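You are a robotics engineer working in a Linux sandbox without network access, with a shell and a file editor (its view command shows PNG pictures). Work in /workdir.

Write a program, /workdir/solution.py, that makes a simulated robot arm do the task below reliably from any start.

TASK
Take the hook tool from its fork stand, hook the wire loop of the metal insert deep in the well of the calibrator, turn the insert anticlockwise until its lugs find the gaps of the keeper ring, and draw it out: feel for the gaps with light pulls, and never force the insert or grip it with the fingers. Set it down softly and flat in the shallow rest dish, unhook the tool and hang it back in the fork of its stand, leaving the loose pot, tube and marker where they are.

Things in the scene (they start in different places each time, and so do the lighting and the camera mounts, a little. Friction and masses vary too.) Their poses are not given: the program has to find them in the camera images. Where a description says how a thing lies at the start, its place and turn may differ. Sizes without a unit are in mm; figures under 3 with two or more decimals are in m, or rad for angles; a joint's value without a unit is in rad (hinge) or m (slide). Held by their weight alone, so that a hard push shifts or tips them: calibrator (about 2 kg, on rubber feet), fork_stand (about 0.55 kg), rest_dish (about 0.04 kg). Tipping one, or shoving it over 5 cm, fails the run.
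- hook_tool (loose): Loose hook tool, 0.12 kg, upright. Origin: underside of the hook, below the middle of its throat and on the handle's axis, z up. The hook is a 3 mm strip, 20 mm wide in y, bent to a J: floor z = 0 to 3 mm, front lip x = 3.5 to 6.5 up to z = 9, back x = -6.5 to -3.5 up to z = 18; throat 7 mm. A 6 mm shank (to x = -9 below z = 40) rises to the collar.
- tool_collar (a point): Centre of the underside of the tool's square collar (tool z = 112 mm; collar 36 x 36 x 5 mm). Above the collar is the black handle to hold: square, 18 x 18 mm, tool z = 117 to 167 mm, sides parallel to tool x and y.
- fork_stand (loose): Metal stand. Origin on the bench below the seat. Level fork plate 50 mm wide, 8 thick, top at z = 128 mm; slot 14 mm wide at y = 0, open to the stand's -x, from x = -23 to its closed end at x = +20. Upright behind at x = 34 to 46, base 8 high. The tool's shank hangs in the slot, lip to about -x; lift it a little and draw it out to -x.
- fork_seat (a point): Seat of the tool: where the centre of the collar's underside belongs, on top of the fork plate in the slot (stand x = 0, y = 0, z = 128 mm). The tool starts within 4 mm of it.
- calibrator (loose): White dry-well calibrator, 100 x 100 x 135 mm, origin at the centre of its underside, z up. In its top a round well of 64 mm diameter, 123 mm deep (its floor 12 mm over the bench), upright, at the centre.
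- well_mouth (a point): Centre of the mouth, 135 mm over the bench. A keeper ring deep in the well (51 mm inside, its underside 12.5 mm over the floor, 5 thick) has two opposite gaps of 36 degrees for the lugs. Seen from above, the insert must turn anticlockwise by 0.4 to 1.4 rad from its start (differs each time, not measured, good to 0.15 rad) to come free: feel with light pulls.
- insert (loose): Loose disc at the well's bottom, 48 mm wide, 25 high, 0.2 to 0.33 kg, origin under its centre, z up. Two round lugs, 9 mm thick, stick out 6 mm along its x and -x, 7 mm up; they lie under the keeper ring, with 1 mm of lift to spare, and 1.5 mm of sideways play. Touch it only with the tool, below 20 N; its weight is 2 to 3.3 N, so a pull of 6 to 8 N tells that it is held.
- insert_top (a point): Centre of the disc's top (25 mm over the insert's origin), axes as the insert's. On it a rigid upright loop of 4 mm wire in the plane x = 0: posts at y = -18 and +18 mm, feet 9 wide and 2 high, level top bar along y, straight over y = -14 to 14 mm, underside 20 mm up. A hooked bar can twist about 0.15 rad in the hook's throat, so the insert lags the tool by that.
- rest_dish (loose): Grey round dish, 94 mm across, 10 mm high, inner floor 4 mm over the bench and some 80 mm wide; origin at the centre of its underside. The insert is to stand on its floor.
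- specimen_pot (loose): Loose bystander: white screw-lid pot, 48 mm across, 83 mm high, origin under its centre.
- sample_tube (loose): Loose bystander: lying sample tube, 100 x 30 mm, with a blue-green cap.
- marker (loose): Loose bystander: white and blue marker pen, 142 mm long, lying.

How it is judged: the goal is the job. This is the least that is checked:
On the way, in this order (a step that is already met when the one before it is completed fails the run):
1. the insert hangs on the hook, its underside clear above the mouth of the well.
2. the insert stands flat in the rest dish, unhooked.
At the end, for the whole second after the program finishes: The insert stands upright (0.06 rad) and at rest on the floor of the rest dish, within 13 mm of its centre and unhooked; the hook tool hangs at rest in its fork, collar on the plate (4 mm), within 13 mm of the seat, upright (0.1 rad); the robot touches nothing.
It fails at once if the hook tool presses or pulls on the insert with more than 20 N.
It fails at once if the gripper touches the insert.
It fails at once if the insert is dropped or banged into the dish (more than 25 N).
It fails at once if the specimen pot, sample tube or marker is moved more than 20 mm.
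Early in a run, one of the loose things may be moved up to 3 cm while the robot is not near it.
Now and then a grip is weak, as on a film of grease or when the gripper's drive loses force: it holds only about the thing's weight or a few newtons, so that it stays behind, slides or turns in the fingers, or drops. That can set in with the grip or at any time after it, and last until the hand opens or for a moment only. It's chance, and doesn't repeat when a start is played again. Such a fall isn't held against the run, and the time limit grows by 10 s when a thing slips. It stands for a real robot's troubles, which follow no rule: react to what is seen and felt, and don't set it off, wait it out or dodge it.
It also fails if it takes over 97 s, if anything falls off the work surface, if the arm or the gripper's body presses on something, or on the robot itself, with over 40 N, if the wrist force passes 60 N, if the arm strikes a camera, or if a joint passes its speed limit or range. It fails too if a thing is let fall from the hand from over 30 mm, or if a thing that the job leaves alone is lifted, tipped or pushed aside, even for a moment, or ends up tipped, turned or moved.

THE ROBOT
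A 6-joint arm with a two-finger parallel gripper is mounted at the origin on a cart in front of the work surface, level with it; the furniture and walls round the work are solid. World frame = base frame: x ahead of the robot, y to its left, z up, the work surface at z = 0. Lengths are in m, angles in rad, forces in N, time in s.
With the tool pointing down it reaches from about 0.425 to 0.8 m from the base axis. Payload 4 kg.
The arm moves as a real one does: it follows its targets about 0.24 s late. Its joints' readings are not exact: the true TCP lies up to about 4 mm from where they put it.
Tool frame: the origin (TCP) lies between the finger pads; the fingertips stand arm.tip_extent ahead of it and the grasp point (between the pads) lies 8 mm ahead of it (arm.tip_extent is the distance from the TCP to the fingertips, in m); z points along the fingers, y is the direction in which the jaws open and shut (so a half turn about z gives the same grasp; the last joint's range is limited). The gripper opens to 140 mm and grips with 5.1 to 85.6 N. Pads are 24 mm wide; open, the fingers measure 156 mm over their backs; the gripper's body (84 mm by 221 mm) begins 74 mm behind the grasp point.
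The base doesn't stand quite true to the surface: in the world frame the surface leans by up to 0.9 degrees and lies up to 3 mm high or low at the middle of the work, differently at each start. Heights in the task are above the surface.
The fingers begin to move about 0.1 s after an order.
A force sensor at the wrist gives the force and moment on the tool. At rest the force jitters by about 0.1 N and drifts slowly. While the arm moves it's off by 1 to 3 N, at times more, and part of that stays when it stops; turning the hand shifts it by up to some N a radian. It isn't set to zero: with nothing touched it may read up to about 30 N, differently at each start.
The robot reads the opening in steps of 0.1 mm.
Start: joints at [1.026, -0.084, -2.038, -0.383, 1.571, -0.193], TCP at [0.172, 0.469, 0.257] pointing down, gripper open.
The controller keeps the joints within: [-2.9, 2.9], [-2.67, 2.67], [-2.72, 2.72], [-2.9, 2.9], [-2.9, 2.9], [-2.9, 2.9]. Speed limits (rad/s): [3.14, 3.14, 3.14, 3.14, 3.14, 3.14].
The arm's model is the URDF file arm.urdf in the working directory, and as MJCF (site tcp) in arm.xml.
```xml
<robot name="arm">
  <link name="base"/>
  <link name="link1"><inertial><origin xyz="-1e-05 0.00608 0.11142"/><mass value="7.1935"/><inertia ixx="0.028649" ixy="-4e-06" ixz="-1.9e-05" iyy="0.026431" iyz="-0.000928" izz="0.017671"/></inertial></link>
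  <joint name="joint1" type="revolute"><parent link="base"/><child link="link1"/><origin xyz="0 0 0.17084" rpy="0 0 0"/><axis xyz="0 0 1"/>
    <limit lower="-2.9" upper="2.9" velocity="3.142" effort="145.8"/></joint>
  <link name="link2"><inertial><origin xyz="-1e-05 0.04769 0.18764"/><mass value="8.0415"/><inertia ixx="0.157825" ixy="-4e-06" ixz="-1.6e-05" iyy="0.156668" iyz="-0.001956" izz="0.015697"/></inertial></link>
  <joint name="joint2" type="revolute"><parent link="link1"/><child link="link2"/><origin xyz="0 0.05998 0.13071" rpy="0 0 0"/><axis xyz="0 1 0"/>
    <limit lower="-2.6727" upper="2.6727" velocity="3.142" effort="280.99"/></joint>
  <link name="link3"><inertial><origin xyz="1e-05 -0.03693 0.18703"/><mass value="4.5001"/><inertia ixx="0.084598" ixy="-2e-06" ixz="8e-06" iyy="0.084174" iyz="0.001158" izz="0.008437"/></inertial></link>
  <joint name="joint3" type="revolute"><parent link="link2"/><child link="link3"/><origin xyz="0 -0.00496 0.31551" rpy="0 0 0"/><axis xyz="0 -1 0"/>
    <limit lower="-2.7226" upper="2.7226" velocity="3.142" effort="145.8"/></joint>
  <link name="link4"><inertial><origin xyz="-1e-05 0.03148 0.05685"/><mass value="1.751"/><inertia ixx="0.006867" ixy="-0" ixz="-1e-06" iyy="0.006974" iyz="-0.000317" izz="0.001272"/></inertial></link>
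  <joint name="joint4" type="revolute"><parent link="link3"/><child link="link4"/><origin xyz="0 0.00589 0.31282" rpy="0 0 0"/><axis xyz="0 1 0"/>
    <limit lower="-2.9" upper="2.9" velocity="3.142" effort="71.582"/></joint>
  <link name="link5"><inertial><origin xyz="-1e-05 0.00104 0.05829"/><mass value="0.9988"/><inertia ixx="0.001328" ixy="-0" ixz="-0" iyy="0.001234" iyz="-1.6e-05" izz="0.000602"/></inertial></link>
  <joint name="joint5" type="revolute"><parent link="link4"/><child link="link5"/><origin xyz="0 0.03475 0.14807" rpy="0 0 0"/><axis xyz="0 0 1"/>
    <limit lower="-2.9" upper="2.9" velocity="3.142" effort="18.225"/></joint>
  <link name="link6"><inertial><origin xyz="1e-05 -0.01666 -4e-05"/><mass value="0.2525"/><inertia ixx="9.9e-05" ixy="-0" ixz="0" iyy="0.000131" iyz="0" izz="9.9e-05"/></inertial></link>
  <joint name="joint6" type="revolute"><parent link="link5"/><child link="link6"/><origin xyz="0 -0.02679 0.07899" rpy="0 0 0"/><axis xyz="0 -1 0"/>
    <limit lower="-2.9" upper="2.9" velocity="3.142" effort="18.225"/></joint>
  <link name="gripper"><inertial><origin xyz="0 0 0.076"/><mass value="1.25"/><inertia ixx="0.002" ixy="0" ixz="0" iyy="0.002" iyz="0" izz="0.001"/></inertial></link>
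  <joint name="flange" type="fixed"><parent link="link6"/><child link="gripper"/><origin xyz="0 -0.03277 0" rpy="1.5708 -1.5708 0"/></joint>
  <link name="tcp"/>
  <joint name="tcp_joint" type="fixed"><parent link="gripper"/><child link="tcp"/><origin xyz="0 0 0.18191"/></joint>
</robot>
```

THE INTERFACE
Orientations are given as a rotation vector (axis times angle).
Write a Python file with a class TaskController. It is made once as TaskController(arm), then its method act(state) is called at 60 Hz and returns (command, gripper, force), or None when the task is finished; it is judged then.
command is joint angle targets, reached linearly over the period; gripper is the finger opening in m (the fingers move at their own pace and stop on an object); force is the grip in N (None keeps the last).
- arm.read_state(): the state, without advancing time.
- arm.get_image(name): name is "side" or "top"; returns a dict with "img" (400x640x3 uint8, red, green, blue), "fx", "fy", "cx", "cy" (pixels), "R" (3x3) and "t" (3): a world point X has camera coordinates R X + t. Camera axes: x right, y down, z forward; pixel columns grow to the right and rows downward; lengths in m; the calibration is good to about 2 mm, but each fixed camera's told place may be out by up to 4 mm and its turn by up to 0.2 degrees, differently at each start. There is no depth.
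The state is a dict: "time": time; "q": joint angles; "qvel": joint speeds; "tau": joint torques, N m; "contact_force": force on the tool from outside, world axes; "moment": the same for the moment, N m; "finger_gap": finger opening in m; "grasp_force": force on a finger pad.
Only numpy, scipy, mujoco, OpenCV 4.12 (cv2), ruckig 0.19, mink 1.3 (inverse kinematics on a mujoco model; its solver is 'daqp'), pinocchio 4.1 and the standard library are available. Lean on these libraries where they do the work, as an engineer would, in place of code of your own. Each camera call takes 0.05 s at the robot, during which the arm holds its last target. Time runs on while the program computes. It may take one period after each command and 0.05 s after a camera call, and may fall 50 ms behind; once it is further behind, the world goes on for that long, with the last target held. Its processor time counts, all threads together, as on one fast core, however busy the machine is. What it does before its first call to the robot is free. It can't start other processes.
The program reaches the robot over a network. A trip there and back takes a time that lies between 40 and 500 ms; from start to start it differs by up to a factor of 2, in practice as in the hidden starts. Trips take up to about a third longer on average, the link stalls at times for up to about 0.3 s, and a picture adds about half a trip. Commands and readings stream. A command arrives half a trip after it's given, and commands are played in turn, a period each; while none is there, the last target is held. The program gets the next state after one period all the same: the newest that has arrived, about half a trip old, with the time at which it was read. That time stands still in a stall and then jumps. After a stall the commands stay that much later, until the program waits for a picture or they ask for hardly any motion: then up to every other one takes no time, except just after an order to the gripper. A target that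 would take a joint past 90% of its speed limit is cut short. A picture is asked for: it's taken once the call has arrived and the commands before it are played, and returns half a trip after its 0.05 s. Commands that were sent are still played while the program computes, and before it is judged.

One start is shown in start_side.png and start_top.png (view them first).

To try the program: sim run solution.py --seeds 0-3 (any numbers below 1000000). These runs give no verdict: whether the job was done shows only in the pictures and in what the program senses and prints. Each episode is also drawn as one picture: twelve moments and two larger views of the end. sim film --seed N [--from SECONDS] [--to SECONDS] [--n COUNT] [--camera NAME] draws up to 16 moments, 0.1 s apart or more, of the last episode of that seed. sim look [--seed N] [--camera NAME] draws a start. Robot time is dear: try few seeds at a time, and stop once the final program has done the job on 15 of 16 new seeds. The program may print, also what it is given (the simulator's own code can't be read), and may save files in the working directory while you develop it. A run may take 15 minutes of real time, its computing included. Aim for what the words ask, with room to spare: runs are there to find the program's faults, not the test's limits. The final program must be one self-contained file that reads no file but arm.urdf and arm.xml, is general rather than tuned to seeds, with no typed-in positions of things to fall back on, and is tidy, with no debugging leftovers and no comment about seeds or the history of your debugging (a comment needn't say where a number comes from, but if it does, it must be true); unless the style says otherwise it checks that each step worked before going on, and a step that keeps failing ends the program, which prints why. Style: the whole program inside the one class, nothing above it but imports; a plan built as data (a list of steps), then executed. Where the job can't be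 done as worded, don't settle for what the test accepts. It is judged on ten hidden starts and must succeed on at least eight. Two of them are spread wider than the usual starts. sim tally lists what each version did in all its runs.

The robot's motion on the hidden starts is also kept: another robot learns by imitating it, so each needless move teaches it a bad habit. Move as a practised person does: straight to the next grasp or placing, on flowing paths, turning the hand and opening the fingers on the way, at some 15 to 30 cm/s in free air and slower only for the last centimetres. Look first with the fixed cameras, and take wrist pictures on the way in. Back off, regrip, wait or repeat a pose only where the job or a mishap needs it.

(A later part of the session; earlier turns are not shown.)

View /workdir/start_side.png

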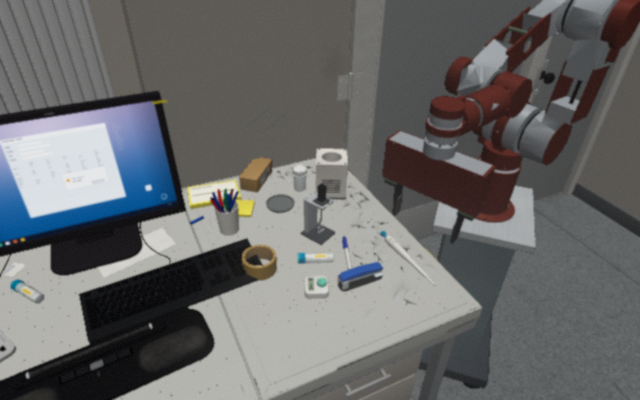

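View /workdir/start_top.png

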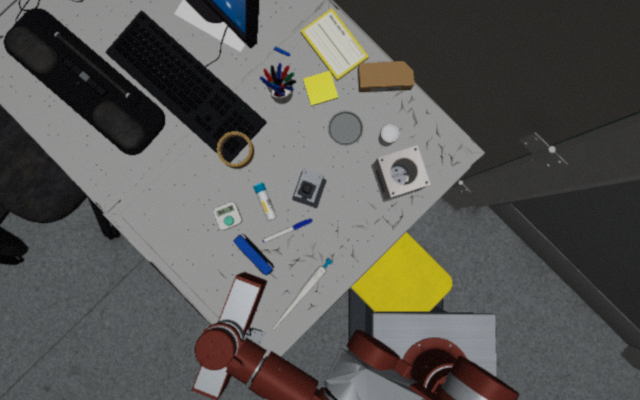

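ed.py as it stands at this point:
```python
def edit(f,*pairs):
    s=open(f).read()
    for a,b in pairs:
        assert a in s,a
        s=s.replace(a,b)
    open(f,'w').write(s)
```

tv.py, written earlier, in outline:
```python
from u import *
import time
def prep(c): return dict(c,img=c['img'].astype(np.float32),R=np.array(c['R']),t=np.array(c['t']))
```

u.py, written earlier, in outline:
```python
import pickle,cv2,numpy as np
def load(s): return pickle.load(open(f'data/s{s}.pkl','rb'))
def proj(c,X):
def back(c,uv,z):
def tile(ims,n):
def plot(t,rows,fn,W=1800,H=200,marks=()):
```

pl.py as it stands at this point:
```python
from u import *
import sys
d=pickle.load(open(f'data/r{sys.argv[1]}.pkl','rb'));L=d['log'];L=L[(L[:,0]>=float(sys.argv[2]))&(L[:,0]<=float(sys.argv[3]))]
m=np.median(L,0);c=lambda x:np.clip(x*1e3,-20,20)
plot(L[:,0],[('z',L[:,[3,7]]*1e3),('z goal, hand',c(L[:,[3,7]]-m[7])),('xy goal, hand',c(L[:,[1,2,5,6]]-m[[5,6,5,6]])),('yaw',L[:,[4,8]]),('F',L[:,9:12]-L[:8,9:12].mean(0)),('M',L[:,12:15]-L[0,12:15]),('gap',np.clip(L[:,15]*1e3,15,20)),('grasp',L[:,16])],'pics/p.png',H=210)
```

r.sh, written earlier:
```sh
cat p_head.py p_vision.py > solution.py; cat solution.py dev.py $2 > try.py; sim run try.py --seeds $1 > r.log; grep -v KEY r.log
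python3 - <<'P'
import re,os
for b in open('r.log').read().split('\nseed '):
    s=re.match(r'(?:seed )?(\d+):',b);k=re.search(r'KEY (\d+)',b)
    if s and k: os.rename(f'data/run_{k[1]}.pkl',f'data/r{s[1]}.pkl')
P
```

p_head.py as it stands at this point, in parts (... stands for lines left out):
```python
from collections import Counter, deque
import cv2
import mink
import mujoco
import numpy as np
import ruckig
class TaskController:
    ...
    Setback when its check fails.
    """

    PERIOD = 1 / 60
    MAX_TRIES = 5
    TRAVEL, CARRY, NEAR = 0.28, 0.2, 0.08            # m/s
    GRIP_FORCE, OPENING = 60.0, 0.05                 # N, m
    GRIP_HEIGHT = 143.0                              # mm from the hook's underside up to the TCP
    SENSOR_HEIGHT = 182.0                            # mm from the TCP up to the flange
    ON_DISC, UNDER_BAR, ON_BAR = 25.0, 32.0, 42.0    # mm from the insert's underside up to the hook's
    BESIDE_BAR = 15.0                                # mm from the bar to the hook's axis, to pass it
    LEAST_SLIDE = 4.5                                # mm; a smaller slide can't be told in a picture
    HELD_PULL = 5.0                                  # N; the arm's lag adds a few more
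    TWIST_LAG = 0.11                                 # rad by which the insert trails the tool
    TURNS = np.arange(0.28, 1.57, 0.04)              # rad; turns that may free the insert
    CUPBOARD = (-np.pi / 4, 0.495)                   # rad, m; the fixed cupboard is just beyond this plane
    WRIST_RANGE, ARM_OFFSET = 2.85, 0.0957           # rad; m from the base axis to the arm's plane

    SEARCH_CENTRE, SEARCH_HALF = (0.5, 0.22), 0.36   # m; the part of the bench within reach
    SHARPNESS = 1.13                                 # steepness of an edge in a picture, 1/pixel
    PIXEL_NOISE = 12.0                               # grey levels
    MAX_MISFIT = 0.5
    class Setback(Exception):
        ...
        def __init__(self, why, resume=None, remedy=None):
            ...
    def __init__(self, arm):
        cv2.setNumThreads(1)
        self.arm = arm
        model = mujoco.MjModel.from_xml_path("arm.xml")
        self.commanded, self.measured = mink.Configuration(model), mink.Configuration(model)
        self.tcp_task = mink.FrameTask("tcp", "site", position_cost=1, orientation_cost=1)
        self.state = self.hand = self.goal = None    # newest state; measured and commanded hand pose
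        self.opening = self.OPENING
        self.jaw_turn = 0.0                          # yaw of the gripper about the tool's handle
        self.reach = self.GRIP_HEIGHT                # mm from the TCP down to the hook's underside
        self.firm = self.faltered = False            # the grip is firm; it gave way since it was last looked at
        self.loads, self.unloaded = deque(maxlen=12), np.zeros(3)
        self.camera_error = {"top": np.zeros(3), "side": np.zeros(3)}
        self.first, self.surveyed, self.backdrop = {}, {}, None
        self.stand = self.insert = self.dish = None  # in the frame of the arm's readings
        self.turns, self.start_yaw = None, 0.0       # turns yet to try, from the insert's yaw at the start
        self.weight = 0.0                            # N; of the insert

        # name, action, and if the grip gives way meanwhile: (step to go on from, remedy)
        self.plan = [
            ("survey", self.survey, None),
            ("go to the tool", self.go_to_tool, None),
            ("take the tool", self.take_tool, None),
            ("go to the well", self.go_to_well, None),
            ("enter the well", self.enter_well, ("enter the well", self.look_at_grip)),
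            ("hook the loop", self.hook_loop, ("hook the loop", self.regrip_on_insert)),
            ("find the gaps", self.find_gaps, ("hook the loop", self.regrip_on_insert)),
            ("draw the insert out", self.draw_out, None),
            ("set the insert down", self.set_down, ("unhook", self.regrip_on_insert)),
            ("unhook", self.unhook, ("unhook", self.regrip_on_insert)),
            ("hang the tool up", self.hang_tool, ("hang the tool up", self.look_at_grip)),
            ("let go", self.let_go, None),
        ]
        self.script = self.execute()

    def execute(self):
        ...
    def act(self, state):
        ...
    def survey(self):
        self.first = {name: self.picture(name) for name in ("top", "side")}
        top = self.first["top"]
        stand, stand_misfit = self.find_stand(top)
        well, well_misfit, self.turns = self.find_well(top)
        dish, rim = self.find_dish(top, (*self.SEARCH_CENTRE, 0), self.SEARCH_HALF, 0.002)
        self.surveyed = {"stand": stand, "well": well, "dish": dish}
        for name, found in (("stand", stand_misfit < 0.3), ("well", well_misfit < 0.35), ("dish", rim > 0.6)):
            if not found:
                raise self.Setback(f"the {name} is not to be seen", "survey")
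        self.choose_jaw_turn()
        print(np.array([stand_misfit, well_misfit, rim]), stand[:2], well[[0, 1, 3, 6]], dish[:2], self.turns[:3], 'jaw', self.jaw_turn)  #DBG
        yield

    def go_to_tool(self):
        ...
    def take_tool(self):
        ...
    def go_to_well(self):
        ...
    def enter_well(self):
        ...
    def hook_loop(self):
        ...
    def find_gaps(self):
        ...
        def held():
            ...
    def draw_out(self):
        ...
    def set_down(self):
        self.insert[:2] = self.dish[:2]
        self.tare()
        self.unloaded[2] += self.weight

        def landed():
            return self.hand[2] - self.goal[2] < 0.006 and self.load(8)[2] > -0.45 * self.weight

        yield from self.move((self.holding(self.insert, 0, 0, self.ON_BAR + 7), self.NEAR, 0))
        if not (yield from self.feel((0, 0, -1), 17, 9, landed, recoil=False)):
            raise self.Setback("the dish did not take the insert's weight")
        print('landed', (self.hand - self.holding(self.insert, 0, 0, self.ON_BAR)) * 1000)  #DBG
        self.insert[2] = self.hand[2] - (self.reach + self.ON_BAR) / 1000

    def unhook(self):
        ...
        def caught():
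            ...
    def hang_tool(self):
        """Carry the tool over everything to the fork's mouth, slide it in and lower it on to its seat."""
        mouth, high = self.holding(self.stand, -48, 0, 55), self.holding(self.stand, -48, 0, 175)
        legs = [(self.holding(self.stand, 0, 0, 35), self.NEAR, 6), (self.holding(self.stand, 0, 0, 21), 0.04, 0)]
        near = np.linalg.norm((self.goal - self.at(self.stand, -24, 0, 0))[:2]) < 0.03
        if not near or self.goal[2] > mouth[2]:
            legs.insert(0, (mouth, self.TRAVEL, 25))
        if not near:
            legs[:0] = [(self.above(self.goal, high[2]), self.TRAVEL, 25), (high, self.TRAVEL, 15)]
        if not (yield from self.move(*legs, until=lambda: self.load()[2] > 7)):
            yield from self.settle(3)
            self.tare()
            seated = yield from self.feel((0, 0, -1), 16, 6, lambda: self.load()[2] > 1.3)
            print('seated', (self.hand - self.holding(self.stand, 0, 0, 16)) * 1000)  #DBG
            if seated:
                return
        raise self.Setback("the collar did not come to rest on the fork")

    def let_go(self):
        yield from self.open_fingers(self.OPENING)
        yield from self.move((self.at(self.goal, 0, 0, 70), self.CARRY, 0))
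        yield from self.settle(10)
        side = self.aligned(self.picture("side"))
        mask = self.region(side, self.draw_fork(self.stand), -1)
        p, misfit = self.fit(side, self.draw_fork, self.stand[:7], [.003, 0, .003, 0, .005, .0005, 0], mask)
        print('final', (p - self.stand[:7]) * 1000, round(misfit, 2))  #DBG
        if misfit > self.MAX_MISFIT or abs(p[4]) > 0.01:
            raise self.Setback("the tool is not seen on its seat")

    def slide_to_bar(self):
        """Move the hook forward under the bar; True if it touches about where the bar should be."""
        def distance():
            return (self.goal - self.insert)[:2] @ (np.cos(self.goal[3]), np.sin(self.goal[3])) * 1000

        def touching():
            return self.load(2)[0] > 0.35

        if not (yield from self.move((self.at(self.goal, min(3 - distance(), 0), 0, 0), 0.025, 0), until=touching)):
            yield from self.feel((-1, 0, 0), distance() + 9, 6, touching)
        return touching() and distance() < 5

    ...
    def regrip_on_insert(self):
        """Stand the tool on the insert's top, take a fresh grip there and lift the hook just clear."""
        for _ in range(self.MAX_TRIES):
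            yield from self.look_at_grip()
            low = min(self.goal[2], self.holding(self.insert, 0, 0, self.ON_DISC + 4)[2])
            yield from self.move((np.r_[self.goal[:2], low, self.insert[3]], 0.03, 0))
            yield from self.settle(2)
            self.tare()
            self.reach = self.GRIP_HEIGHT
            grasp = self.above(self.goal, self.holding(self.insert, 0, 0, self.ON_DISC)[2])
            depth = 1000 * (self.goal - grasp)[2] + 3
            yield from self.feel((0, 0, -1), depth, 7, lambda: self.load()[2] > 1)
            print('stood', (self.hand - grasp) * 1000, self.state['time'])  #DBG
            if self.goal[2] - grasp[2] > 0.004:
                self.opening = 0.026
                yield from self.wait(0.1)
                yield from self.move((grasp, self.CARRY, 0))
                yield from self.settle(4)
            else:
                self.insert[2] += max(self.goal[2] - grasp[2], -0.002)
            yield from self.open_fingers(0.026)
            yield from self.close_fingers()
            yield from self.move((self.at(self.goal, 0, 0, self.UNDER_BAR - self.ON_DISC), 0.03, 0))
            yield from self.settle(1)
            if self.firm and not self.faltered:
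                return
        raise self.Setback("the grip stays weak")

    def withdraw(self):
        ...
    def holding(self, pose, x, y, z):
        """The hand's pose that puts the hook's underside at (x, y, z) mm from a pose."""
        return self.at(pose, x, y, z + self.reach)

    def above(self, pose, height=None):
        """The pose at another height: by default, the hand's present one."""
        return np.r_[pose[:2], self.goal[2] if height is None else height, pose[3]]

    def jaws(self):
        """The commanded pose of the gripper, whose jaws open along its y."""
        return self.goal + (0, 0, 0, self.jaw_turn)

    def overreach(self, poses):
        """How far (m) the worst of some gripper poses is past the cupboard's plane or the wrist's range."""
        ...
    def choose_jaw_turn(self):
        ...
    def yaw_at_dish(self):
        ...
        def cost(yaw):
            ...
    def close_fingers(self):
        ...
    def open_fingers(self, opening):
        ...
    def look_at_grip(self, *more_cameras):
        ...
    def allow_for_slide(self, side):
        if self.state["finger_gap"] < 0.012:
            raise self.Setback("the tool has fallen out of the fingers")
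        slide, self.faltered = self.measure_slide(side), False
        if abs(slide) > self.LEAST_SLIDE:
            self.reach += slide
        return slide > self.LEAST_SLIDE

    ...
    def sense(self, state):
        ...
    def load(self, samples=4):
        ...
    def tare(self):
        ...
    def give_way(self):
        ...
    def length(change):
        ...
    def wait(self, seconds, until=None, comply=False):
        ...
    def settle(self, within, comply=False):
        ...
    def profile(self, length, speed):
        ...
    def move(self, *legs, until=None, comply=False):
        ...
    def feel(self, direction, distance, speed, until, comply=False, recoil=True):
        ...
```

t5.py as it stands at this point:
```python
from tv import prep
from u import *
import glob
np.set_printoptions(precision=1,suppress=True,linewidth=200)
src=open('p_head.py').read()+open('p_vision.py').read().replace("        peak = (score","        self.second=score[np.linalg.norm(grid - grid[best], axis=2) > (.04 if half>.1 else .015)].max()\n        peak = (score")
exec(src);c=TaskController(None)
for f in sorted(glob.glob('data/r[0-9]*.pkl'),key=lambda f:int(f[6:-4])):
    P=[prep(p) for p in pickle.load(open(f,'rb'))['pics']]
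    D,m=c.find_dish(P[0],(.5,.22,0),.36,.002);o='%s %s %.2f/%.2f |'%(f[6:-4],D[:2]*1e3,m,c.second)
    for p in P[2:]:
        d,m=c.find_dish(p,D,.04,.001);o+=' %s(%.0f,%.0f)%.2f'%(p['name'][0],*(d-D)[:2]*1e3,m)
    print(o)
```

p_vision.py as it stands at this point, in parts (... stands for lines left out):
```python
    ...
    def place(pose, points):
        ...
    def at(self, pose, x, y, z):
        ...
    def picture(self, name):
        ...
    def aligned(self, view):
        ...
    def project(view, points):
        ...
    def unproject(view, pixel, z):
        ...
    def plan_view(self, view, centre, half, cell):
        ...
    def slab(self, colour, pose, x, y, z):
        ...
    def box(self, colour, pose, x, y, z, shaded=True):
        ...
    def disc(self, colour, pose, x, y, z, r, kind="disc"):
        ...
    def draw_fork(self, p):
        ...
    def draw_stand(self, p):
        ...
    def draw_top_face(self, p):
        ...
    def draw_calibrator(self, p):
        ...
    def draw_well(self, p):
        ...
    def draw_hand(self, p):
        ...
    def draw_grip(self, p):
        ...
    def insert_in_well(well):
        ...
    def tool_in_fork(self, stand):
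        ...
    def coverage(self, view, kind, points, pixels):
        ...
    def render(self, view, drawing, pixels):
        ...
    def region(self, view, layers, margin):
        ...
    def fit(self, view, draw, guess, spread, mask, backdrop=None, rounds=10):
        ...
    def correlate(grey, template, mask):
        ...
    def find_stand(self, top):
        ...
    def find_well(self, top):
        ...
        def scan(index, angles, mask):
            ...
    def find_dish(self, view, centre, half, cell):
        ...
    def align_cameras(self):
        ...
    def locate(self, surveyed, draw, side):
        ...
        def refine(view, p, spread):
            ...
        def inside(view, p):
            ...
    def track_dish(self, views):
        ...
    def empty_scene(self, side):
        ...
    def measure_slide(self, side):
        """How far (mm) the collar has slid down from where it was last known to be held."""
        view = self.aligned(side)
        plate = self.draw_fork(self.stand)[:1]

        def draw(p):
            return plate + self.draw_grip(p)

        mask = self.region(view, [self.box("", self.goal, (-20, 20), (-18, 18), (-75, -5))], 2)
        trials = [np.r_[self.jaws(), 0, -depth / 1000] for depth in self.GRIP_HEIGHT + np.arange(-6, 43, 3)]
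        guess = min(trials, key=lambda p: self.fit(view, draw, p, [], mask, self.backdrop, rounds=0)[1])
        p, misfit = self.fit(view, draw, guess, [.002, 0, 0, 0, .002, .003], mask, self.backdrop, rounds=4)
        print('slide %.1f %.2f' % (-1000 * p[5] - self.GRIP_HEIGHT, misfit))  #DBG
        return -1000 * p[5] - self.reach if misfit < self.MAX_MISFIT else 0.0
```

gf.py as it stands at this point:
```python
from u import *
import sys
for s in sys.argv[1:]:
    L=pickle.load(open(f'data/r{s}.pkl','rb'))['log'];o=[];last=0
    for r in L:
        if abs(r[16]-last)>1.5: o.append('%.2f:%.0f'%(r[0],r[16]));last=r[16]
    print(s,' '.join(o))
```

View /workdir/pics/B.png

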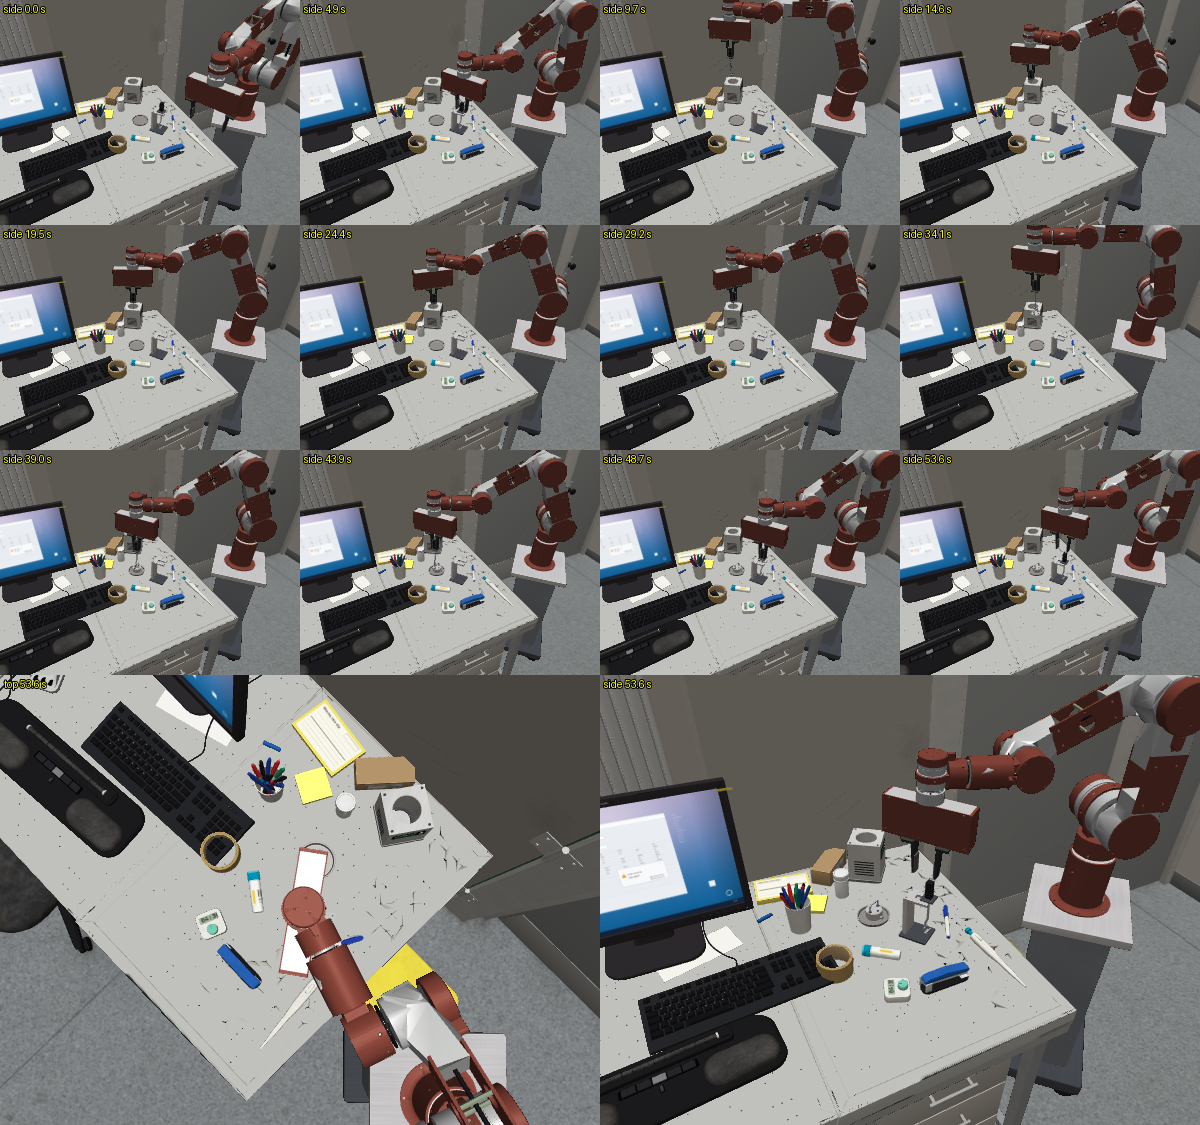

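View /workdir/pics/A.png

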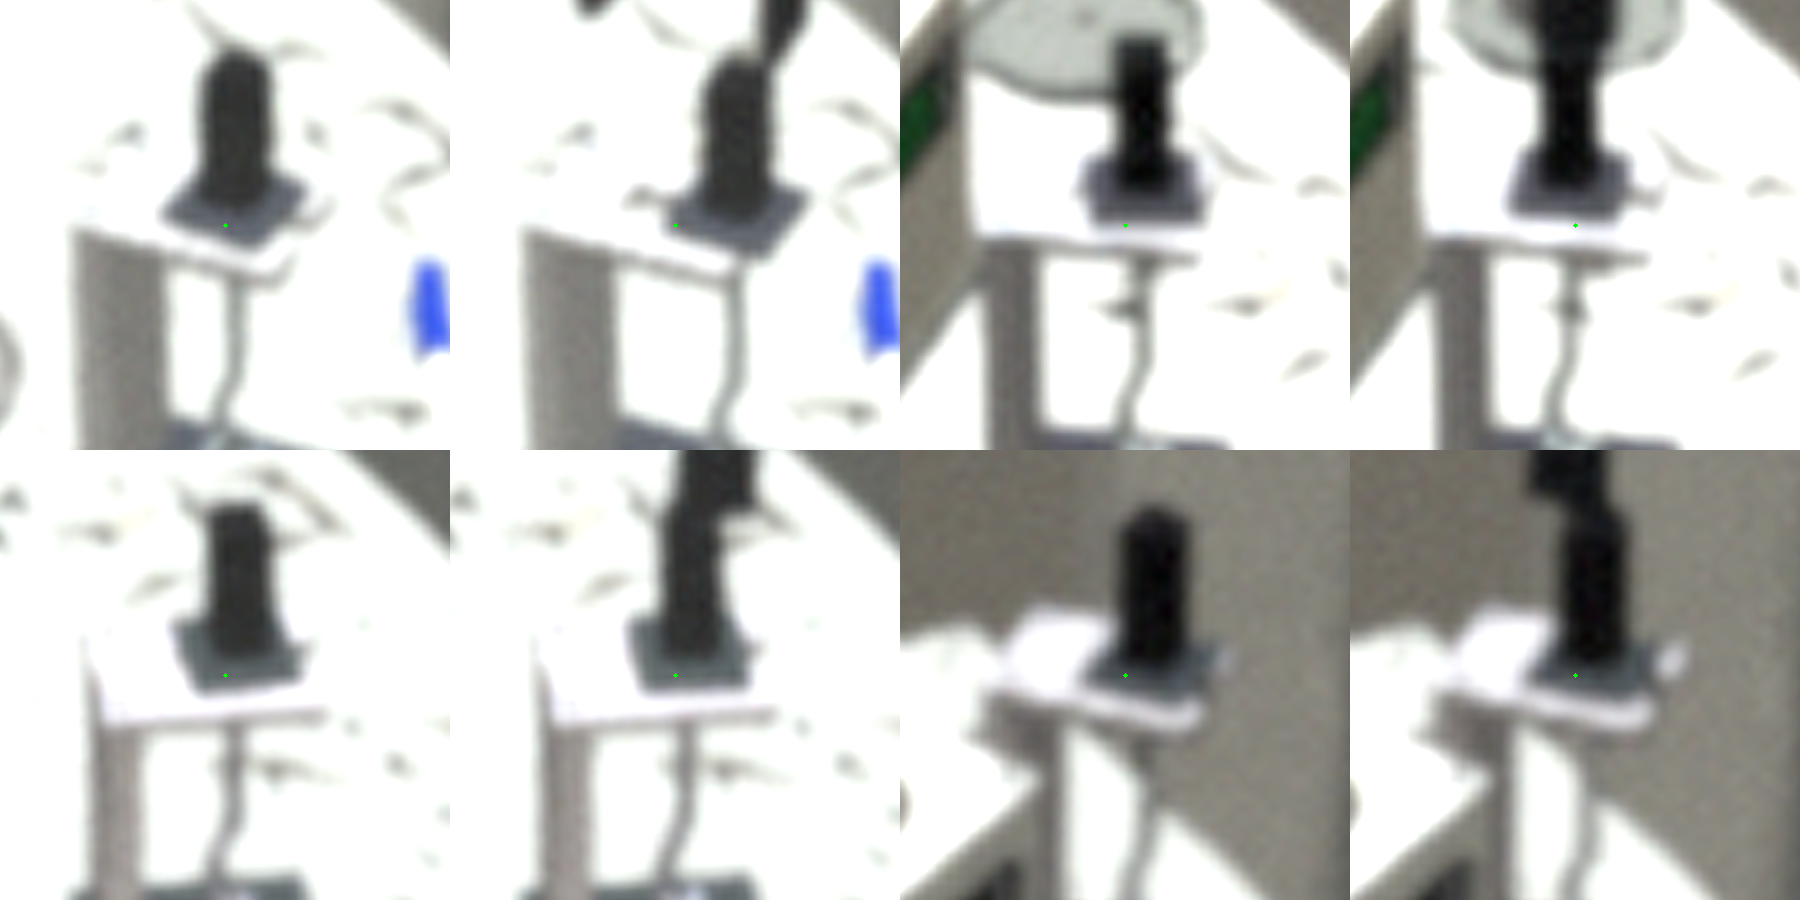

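```bash
cd /workdir; python3 - <<'E'
from ed import edit
s=open('p_head.py').read()
a=s.index('        side = self.aligned(self.picture("side"))');b=s.index("    def slide_to_bar")
edit('p_head.py',(s[a:b],'''        self.stand[4] = self.seat_offset(self.picture("side"))
        if abs(self.stand[4]) > 0.007:
            raise self.Setback("the tool hangs off its seat", "hang the tool up", self.take_tool)

'''),("GRIP_HEIGHT = 143.0","GRIP_HEIGHT = 146.0"),
('''            if seated:
                return
''','''            if seated:
                self.goal[2] += 0.0004
                yield from self.wait(0.2)
                return
'''),
('''        near = np.linalg.norm((self.goal - self.at(self.stand, -24, 0, 0))[:2]) < 0.03
        if not near or self.goal[2] > mouth[2]:''','''        x, y = self.offset_from(self.stand)
        near = -52 < x < 25 and abs(y) < 10 and self.goal[2] < high[2] - 0.02
        if not near or x < -40:'''),
('''        def distance():
            return (self.goal - self.insert)[:2] @ (np.cos(self.goal[3]), np.sin(self.goal[3])) * 1000
''','''        def distance():
            return self.offset_from(self.insert)[0]
'''),
('''    def jaws(self):''','''    def offset_from(self, pose):
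        """The x and y (mm) of the hand's goal along a pose's axes."""
        return self.place((0, 0, 0, -pose[3]), 1000 * (self.goal[:3] - pose[:3]))[:2] * 1000

    def jaws(self):'''),
("depth, 7, lambda","depth, 6, lambda"),
("max(self.goal[2] - grasp[2], -0.002)\n","max(self.goal[2] - grasp[2], -0.002)\n                self.goal[2] += 0.001\n"),
)
edit('p_vision.py',("(-75, -5)","(-78, -5)"),("np.arange(-6, 43, 3)","np.arange(-9, 40, 3)"))
open('p_vision.py','a').write('''
    def seat_offset(self, side):
        """How far (m) along the fork's slot the tool hangs from its seat."""
        view = self.aligned(side)
        mask = self.region(view, self.draw_fork(self.stand)[:1], -1)
        trials = [np.r_[self.stand[:4], x, 0, 0] for x in np.arange(-0.021, 0.019, 0.003)]
        guess = min(trials, key=lambda p: self.fit(view, self.draw_fork, p, [], mask, rounds=0)[1])
        p, misfit = self.fit(view, self.draw_fork, guess, [0, 0, .002, 0, .003, 0, .1], mask, rounds=5)
        print('final', (p - self.stand[:7]) * 1000, round(misfit, 2))  #DBG
        if misfit > self.MAX_MISFIT:
            raise self.Setback("the tool is not seen in its fork")
        return p[4]
''')
E
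cat > t6.py <<'E'
from tv import prep
from u import *
exec(open('p_head.py').read()+open('p_vision.py').read());np.set_printoptions(precision=1,suppress=True)
for s in (9,16,4,15):
    P=[prep(p) for p in pickle.load(open(f'data/r{s}.pkl','rb'))['pics']];c=TaskController(None);it=iter(P);c.picture=lambda n:next(it);c.goal=np.zeros(4);c.state={'q':[np.arctan2(P[2]['hand'][1],P[2]['hand'][0])-.18]}
    next(c.survey());c.goal=P[2]['hand'];V=c.align_cameras();c.stand=c.locate(c.surveyed['stand'],c.draw_fork,V['side']);c.stand[4:7]=0;c.seat_offset(P[-1])
E
python3 t6.py | grep final
cat > sm.sh <<'E'
grep -E '^seed.*(ran|stop)|peaks|jaw|At |Stop|Done|bar |turned|landed|final|Trace|Error|slide|seated' $1 | sed -E 's/peaks.*wrist_N.: ([0-9.]+).*/peak \1/; s/, [0-9.]+ s of it.*/)/; s/Done:.*/Done/; s/ +/ /g' | tr -d '\n' | sed 's/seed/\nseed/g'; echo
E
sh r.sh 100-111 > o.log 2>&1; sh sm.sh o.log; python3 gf.py $(seq 100 111)
```

```text
final [  0.    0.    2.6   0.  -17.3   0.  -52.4] 0.12
final [ 0.   0.   2.4  0.   5.2  0.  19.9] 0.14
final [  0.    0.    0.1   0.    0.7   0.  -39.2] 0.12
final [ 0.   0.  -0.5  0.  -0.5  0.  31.7] 0.14

seed 100: ran (36.13 s) peak 5.69 [0.1 0.08 0.93] [0.43 0.12] [ 0.59 0.31 -0.32 -0.35] [ 0.57 -0. ] [1.08 1.04 1.12] jaw 0 slide 2.4 0.12 slide -3.8 0.21 bar x [ 0.26 -0.17 0.08 -0.12] bar z [-0.59 -0.06 1.69 -0. ] turned 1.08 [-0.31 -0.27 0.81] slide -0.2 0.10 slide -5.7 0.19 landed [ 0.64 -0.08 6.1 -0.06] seated [0.5 0.04 6.03 0.11] final [ 0. 0. 1.75 0. 1.5 0. -47.47] 0.15 Done
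seed 101: ran (37.7 s) peak 4.84 [0.08 0.11 0.99] [0.46 0.21] [0.6 0.2 0.06 0.1 ] [0.54 0.35] [0.8 0.84 0.76] jaw 0 slide 1.6 0.11 slide -1.9 0.22 bar x [-1.21 -0.14 0.08 -0.04] bar z [-2.14 -0.27 1.71 -0.04] turned 0.80 [ 0.79 -0.05 0.04] slide -1.4 0.10 slide -2.2 0.20 landed [ 0.26 0.18 -0.16 0.06] seated [0.11 0.02 0.29 0.03] final [ 0. 0. 1.21 0. -2.39 0. 46.26] 0.16 Done
seed 102: ran (36.83 s) peak 4.51 [0.11 0.12 1. ] [0.46 0.19] [ 0.56 0.01 -0.14 -0.15] [0.51 0.4 ] [1.04 1. 1.08] jaw 0 slide 1.8 0.10 slide 2.4 0.23 bar x [ 0.26 -0.07 0.13 -0.09] bar z [-0.62 0.1 1. 0.02] turned 1.04 [-0.75 0.04 0.22] slide 1.2 0.10 slide 0.5 0.22 landed [0.41 0.26 2.9 0.02] seated [0.31 0.12 0.34 0.1 ] final [ 0. 0. 0.32 0. -0.88 0. -13.89] 0.14 Done
seed 103: ran (37.63 s) peak 5.99 [0.11 0.11 0.97] [0.36 0.29] [0.45 0.11 0.26 0.29] [0.63 0.27] [0.8 0.84 0.76] jaw 0 slide 0.6 0.09 slide 0.3 0.17 bar x [-0.9 -0.27 0.08 0. ] bar z [-1.76 -0.46 0.75 0.02] turned 0.80 [-0.1 0.01 0.16] slide -0.4 0.10 slide -0.2 0.12 landed [0.42 0.18 2. 0.07] seated [ 0.24 0.14 0.3 -0.01] final [ 0. 0. 1.08 0. -3.1 0. 52.57] 0.2 Done
seed 104: ran (36.86 s) peak 4.73 [0.11 0.11 0.97] [0.49 0.1 ] [ 0.57 0.28 -0.26 -0.27] [0.64 0.1 ] [1.2 1.16 1.24] jaw 0 slide 1.9 0.11 slide 0.6 0.16 bar x [ 1.74 -0.52 0.06 -0.05] bar z [ 0.78 -0.47 2.59 0.07] turned 1.20 [ 0.01 -0. 0.61] slide 2.0 0.12 slide 0.1 0.19 landed [ 0.56 -0. -0.31 -0.05] seated [ 0.25 -0.02 0.33 0.02] final [ 0. 0. 0.4 0. -2.47 0. 64.89] 0.18 Done
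seed 105: ran (36.84 s) peak 5.65 [0.08 0.08 0.93] [0.43 0.21] [0.65 0.11 0. 0.05] [0.61 0.27] [0.64 0.68 0.6 ] jaw 1.5707963267948966 slide 1.9 0.10 slide 0.2 0.20 bar x [0.84 0.05 0.06 0.03] bar z [-0.01 0.04 2.07 0.04] turned 0.64 [0.07 0.08 0.07] slide -2.0 0.11 slide 2.0 0.15 landed [ 0.52 0.21 0.42 -0.08] seated [0.25 0.06 0.35 0.03] final [ 0. 0. 0.06 0. -1.84 0. 12.6 ] 0.13 Done
seed 106: ran (38.8 s) peak 4.66 [0.09 0.18 1. ] [0.39 0.23] [ 0.52 0.03 -0.03 -0.12] [0.53 0.26] [1.4 1.44 1.36] jaw 0 slide 1.7 0.12 slide 2.4 0.18 bar x [-0.74 0.11 0.07 0.15] bar z [-1.58 0.27 2. 0.01] turned 1.40 [-0.36 0.11 0.32] slide 3.0 0.12 slide 0.5 0.14 landed [0.46 0.17 2.97 0.08] seated [ 0.07 -0.01 0.3 -0.1 ] final [ 0. 0. 0.02 0. -1.32 0. -9.23] 0.12 Done
seed 107: ran (36.93 s) peak 7.49 [0.09 0.08 0.97] [0.41 0.35] [0.6 0.2 0.16 0.13] [0.51 0.04] [0.6 0.64 0.56] jaw 0 slide -0.5 0.11 slide -0.3 0.18 bar x [ 2.01 0.24 0.09 -0. ] bar z [1.19 0.12 2.18 0.05] turned 0.60 [0.04 0.02 0.36] slide -1.6 0.09 slide -0.4 0.16 landed [ 0.63 -0.05 2. 0.04] seated [ 0.26 0.12 0.29 -0.05] final [ 0. 0. 1.46 0. -2.3 0. 62.29] 0.16 Done
seed 108: ran (36.89 s) peak 5.22 [0.1 0.09 0.99] [0.36 0.35] [ 0.63 0.19 -0.11 -0.07] [0.55 0.31] [0.8 0.76 0.84] jaw 0 slide -0.1 0.10 slide 0.1 0.18 bar x [ 0.67 -0.08 0.09 -0.03] bar z [-0.18 -0.05 1.45 -0.03] turned 0.80 [ 0.17 -0.48 0.14] slide -0.2 0.12 slide -0.5 0.10 landed [0.56 0.23 1.37 0.07] seated [0.22 0.17 0.44 0.02] final [ 0. 0. 3.01 0. -1.32 0. 25.14] 0.14 Done
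seed 109: ran (37.31 s) peak 4.48 [0.08 0.1 0.9 ] [0.46 0.31] [ 0.6 0.2 -0.12 -0.1 ] [ 0.57 -0. ] [0.96 0.92 1. ] jaw 0 slide 0.5 0.12 slide 0.0 0.13 bar x [-0.57 0.05 0.07 -0.05] bar z [-1.39 -0. 3.3 -0.01] turned 0.96 [ 0.32 -0.2 0.09] slide 0.1 0.11 slide -1.1 0.13 landed [ 0.53 -0.06 5.27 -0.02] seated [ 0.22 0.08 0.42 -0.03] final [ 0. 0. 1.53 0. 0.28 0. -16.51] 0.1 Done
seed 110: ran (36.48 s) peak 5.47 [0.11 0.19 0.99] [0.43 0.13] [ 0.63 0.11 0. -0.02] [0.49 0.25] [0.56 0.52 0.6 ] jaw 0 slide 2.6 0.13 slide 2.2 0.16 bar x [-0.64 -0.04 0.06 0. ] bar z [-1.57 -0.02 2.48 -0.03] turned 0.56 [-0.09 -0.65 0.81] slide 2.1 0.12 slide 0.6 0.11 landed [0.61 0.16 1.29 0.03] seated [0.06 0.02 0.31 0. ] final [ 0. 0. 0.91 0. -0.78 0. 39.24] 0.09 Done
seed 111: ran (36.24 s) peak 5.65 [0.1 0.22 1. ] [0.39 0.27] [0.55 0.16 0.11 0.14] [0.53 0.31] [0.52 0.48 0.56] jaw 0 slide 0.5 0.13 slide 4.2 0.17 bar x [ 0.77 0.11 0.1 -0. ] bar z [ 0.01 -0.05 6.28 -0.11] turned 0.52 [ 0.24 -0.05 0.18] slide 4.3 0.11 slide 3.8 0.15 landed [0.43 0.23 4.31 0.04] seated [0.21 0.1 4. 0.01] final [ 0. 0. 0.9 0. 0.11 0. 34.51] 0.14 Done
100 5.44:60 33.58:10 33.60:0
101 5.49:60 35.08:0
102 5.08:60 34.33:9 34.35:0
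103 5.29:61 34.98:12 35.00:0
104 5.45:61 34.30:0
105 5.00:61 34.31:0
106 5.47:60 36.08:0
107 5.16:60 34.36:11 34.38:0
108 5.06:60 34.25:14 34.27:0
109 5.06:60 34.80:10 34.82:0
110 5.42:60 33.96:0
111 5.01:60 6.22:34 6.25:15 6.28:10 6.33:9 6.34:60 33.66:0
```

```bash
cd /workdir; python3 - <<'E'
from ed import edit
edit('p_head.py',('''        slide, self.faltered = self.measure_slide(side), False
        if abs(slide) > self.LEAST_SLIDE:
            self.reach += slide
        return slide > self.LEAST_SLIDE
''','''        slide = self.measure_slide(side)
        slid = slide > self.LEAST_SLIDE * (0.5 if self.faltered else 1)
        self.reach, self.faltered = self.reach + slide * slid, False
        return slid
'''),("a smaller slide can't be told in a picture","a smaller slide can't be told from a picture alone"),
("self.ON_BAR + 7)","self.ON_BAR + 10)"),("17, 9, landed","21, 10, landed"),("well_misfit < 0.35","well_misfit < 0.45"),("0, 0, 21), 0.04","0, 0, 22), 0.04"),("-1), 16, 6,","-1), 18, 6,"))
E
cat > t7.py <<'E'
from tv import prep
from u import *
exec('\n'.join(l for l in (open('p_head.py').read()+open('p_vision.py').read()).split('\n') if '#DBG' not in l));np.set_printoptions(precision=1,suppress=True)
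rng=np.random.default_rng(0)
for s in range(100,112):
    P=[prep(p) for p in pickle.load(open(f'data/r{s}.pkl','rb'))['pics']];c=TaskController(None);it=iter(P);c.picture=lambda n:next(it);c.goal=np.zeros(4);c.state={'q':[np.arctan2(P[2]['hand'][1],P[2]['hand'][0])-.18]}
    next(c.survey());c.goal=P[2]['hand'];V=c.align_cameras();o=[]
    for n,dr,vw in (('stand',c.draw_fork,P[3]),('well',c.draw_calibrator,P[6])):
        a=c.locate(c.surveyed[n],dr,vw);t=rng.uniform(0,6.28);d=.03*np.array([np.cos(t),np.sin(t),0])
        Q=a[:3]+[[.05,0,.133],[0,.05,.133],[-.05,0,.133],[0,-.05,.133]];al=c.aligned(vw)
        H=cv2.getPerspectiveTransform(np.float32(c.project(al,Q)),np.float32(c.project(al,Q+d)))
        b=c.locate(c.surveyed[n],dr,dict(vw,img=cv2.warpPerspective(vw['img'],H,(640,400),flags=cv2.INTER_CUBIC)));o.append(((b-a)[:4]-np.r_[d,0])*1e3)
    print(s,*o)
E
python3 t7.py
cat > inj2.py <<'E'

_B2=TaskController
class TaskController(_B2):
    _a=_b=_c=True
    def survey(s):
        yield from super().survey()
        s.turns=np.sort(s.turns)[3:]
    def slide_to_bar(s):
        r=yield from super().slide_to_bar()
        if s._a: s._a=False;return False
        return r
    def take_tool(s):
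        if not s._a and s._b:
            s._b=False;s.GRIP_HEIGHT=166.;yield from super().take_tool();s.GRIP_HEIGHT=146.
            g=super().go_to_well;s.plan[3]=('go to the well',s._gw,None)
        else: yield from super().take_tool()
    def _gw(s):
        for i,_ in enumerate(s.go_to_well()):
            if i==5:s.reach=146.
            yield
    def hang_tool(s):
        off=not s._b and s._c;st=s.stand.copy()
        if off: s._c=False;s.stand[:4]=s.at(s.stand,-12,0,0)
        yield from super().hang_tool()
        s.stand=st
E
sh r.sh 101,102 inj2.py > o.log 2>&1; grep -vE 'drawn|printed|  top|  side|locate|dish [ts]' o.log | cut -c1-170; python3 gf.py 101 102;  python3 pl.py 102 26 52
```

View /workdir/pics/p.png

```text
100 [  0.1  -0.    0.  -12.1] [ 0.1  0.1 -0.   1.7]
101 [ -0.4   0.    0.  -11.5] [-0.   0.1  0.   3. ]
102 [ 0.3 -0.8 -0.  -3. ] [-0.3 -0.3  0.   4.1]
103 [-0.1 -0.4  0.   0.4] [-0.1  0.2 -0.   2.3]
104 [ 0.1 -0.1 -0.  -8.8] [-0.2  0.1  0.   8.8]
105 [-0.  -0.5  0.  20.5] [ 0.  -0.2  0.   5. ]
106 [-0.1 -0.3  0.   0.3] [ 0.  -0.3 -0.  -6.9]
107 [-0.1 -0.6 -0.  22.7] [ 0.1 -0.1 -0.   2.8]
108 [ 0.3 -0.3  0.   3.9] [ 0.1  0.  -0.  -0.9]
109 [-0.   0.2 -0.  -6.3] [ 0.3 -0.1 -0.   1.5]
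110 [-0.3 -0.2  0.   1.7] [-0.2 -0.5 -0.  -4.6]
111 [ 0.3 -0.4 -0.  -6.4] [0.1 0.1 0.  1.4]
seed 101: ran (43.34 s, 0.78 s of it while the program computed)
  peaks (forces smoothed over 0.04 s; joint_speed as a share of its limit): {'wrist_N': 6.85, 'joint_speed': 0.27}
    == 0.0 survey
    [0.08 0.11 0.99] [0.46 0.21] [0.6  0.2  0.06 0.1 ] [0.54 0.35] [0.8  0.84 0.76] jaw 0
    == 1.0 go to the tool
    == 3.4 take the tool
    slide 1.6 0.11
    == 6.2 go to the well
    slide -1.4 0.22
    == 9.2 enter the well
    == 11.7 hook the loop
    At 'hook the loop': the hook did not meet the bar; going on from 'take the tool'.
    seated [0.27 0.06 0.35 0.01]
    == 19.9 take the tool
    slide 1.0 0.12
    == 22.2 go to the well
    slide 17.7 0.21
    == 25.2 enter the well
    == 27.7 hook the loop
    At 'hook the loop': the grip is too poor to lift the insert; going on from 'hook the loop'.
    slide 17.7 0.10
    stood [ 0.27 -0.02 21.26 -0.02] 28.8667
    == 30.9 hook the loop
    bar x [-2.15 -0.19  0.04  0.03]
    At 'hook the loop': the grip gave way; going on from 'hook the loop'.
    slide 5.4 0.08
    stood [ 0.22  0.14  6.44 -0.03] 34.0
    == 35.6 hook the loop
    bar x [-4.71 -0.65  0.09 -0.02]
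    At 'hook the loop': the grip gave way; going on from 'hook the loop'.
    slide 4.3 0.08
    stood [ 0.3   0.05  4.36 -0.04] 39.6417
    == 41.1 hook the loop
    Stopped at 'hook the loop': the hook did not meet the bar.
seed 102: ran (68.63 s, 0.76 s of it while the program computed)
  peaks (forces smoothed over 0.04 s; joint_speed as a share of its limit): {'wrist_N': 12.93, 'joint_speed': 0.27}
    == 0.0 survey
    [0.11 0.12 1.  ] [0.46 0.19] [ 0.56  0.01 -0.14 -0.15] [0.51 0.4 ] [1.04 1.   1.08] jaw 0
    == 0.8 go to the tool
    == 3.2 take the tool
    slide 1.9 0.10
    == 5.7 go to the well
    slide 2.0 0.23
    == 8.9 enter the well
    == 11.2 hook the loop
    At 'hook the loop': the hook did not meet the bar; going on from 'take the tool'.
    seated [0.25 0.05 0.4  0.06]
    == 19.0 take the tool
    slide 0.5 0.12
    == 21.2 go to the well
    slide 22.0 0.22
    == 24.3 enter the well
    == 26.5 hook the loop
    At 'hook the loop': the grip is too poor to lift the insert; going on from 'hook the loop'.
    slide 19.4 0.10
    stood [ 0.34 -0.08 20.33  0.  ] 28.4
    == 30.1 hook the loop
    bar x [-1.16  0.19  0.1   0.08]
    bar z [-1.97  0.33  0.94 -0.04]
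    == 34.3 find the gaps
    turned 0.40 [-0.04 -0.1  -0.22]
    turned 0.56 [-0.08 -0.09 -0.01]
    turned 0.72 [-0.14  0.02 -0.28]
    turned 0.88 [-0.22 -0.08  0.16]
    slide 1.4 0.10
    weight [-0.2  -0.06 -1.98]
    == 46.4 draw the insert out
    slide 0.2 0.22
    weight [-0.03  0.05 -1.95]
    == 51.5 set the insert down
    landed [0.44 0.28 3.22 0.01]
    == 53.4 unhook
    unhooked [-0.05 -0.06  0.32]
    == 54.5 hang the tool up
    seated [0.25 0.07 0.51 0.06]
    == 59.8 let go
    final [  0.     0.     0.45   0.   -12.63   0.   -40.7 ] 0.13
    At 'let go': the tool hangs off its seat; going on from 'hang the tool up'.
    slide -0.0 0.16
    == 63.4 hang the tool up
    seated [0.4  0.1  0.39 0.01]
    == 66.0 let go
    final [  0.     0.     0.24   0.     0.16   0.   -32.66] 0.15
    Done: the insert stands in the dish and the tool hangs in its fork.
2 run
101 5.45:60 20.87:9 20.88:0 21.43:60 29.27:0 30.10:61 33.20:34 33.43:60 34.23:0 34.88:60 37.75:34 37.97:60 39.90:0 40.38:60
102 5.02:60 19.98:0 20.47:61 28.61:0 29.43:60 59.98:9 60.00:0 62.68:60 66.14:0
```

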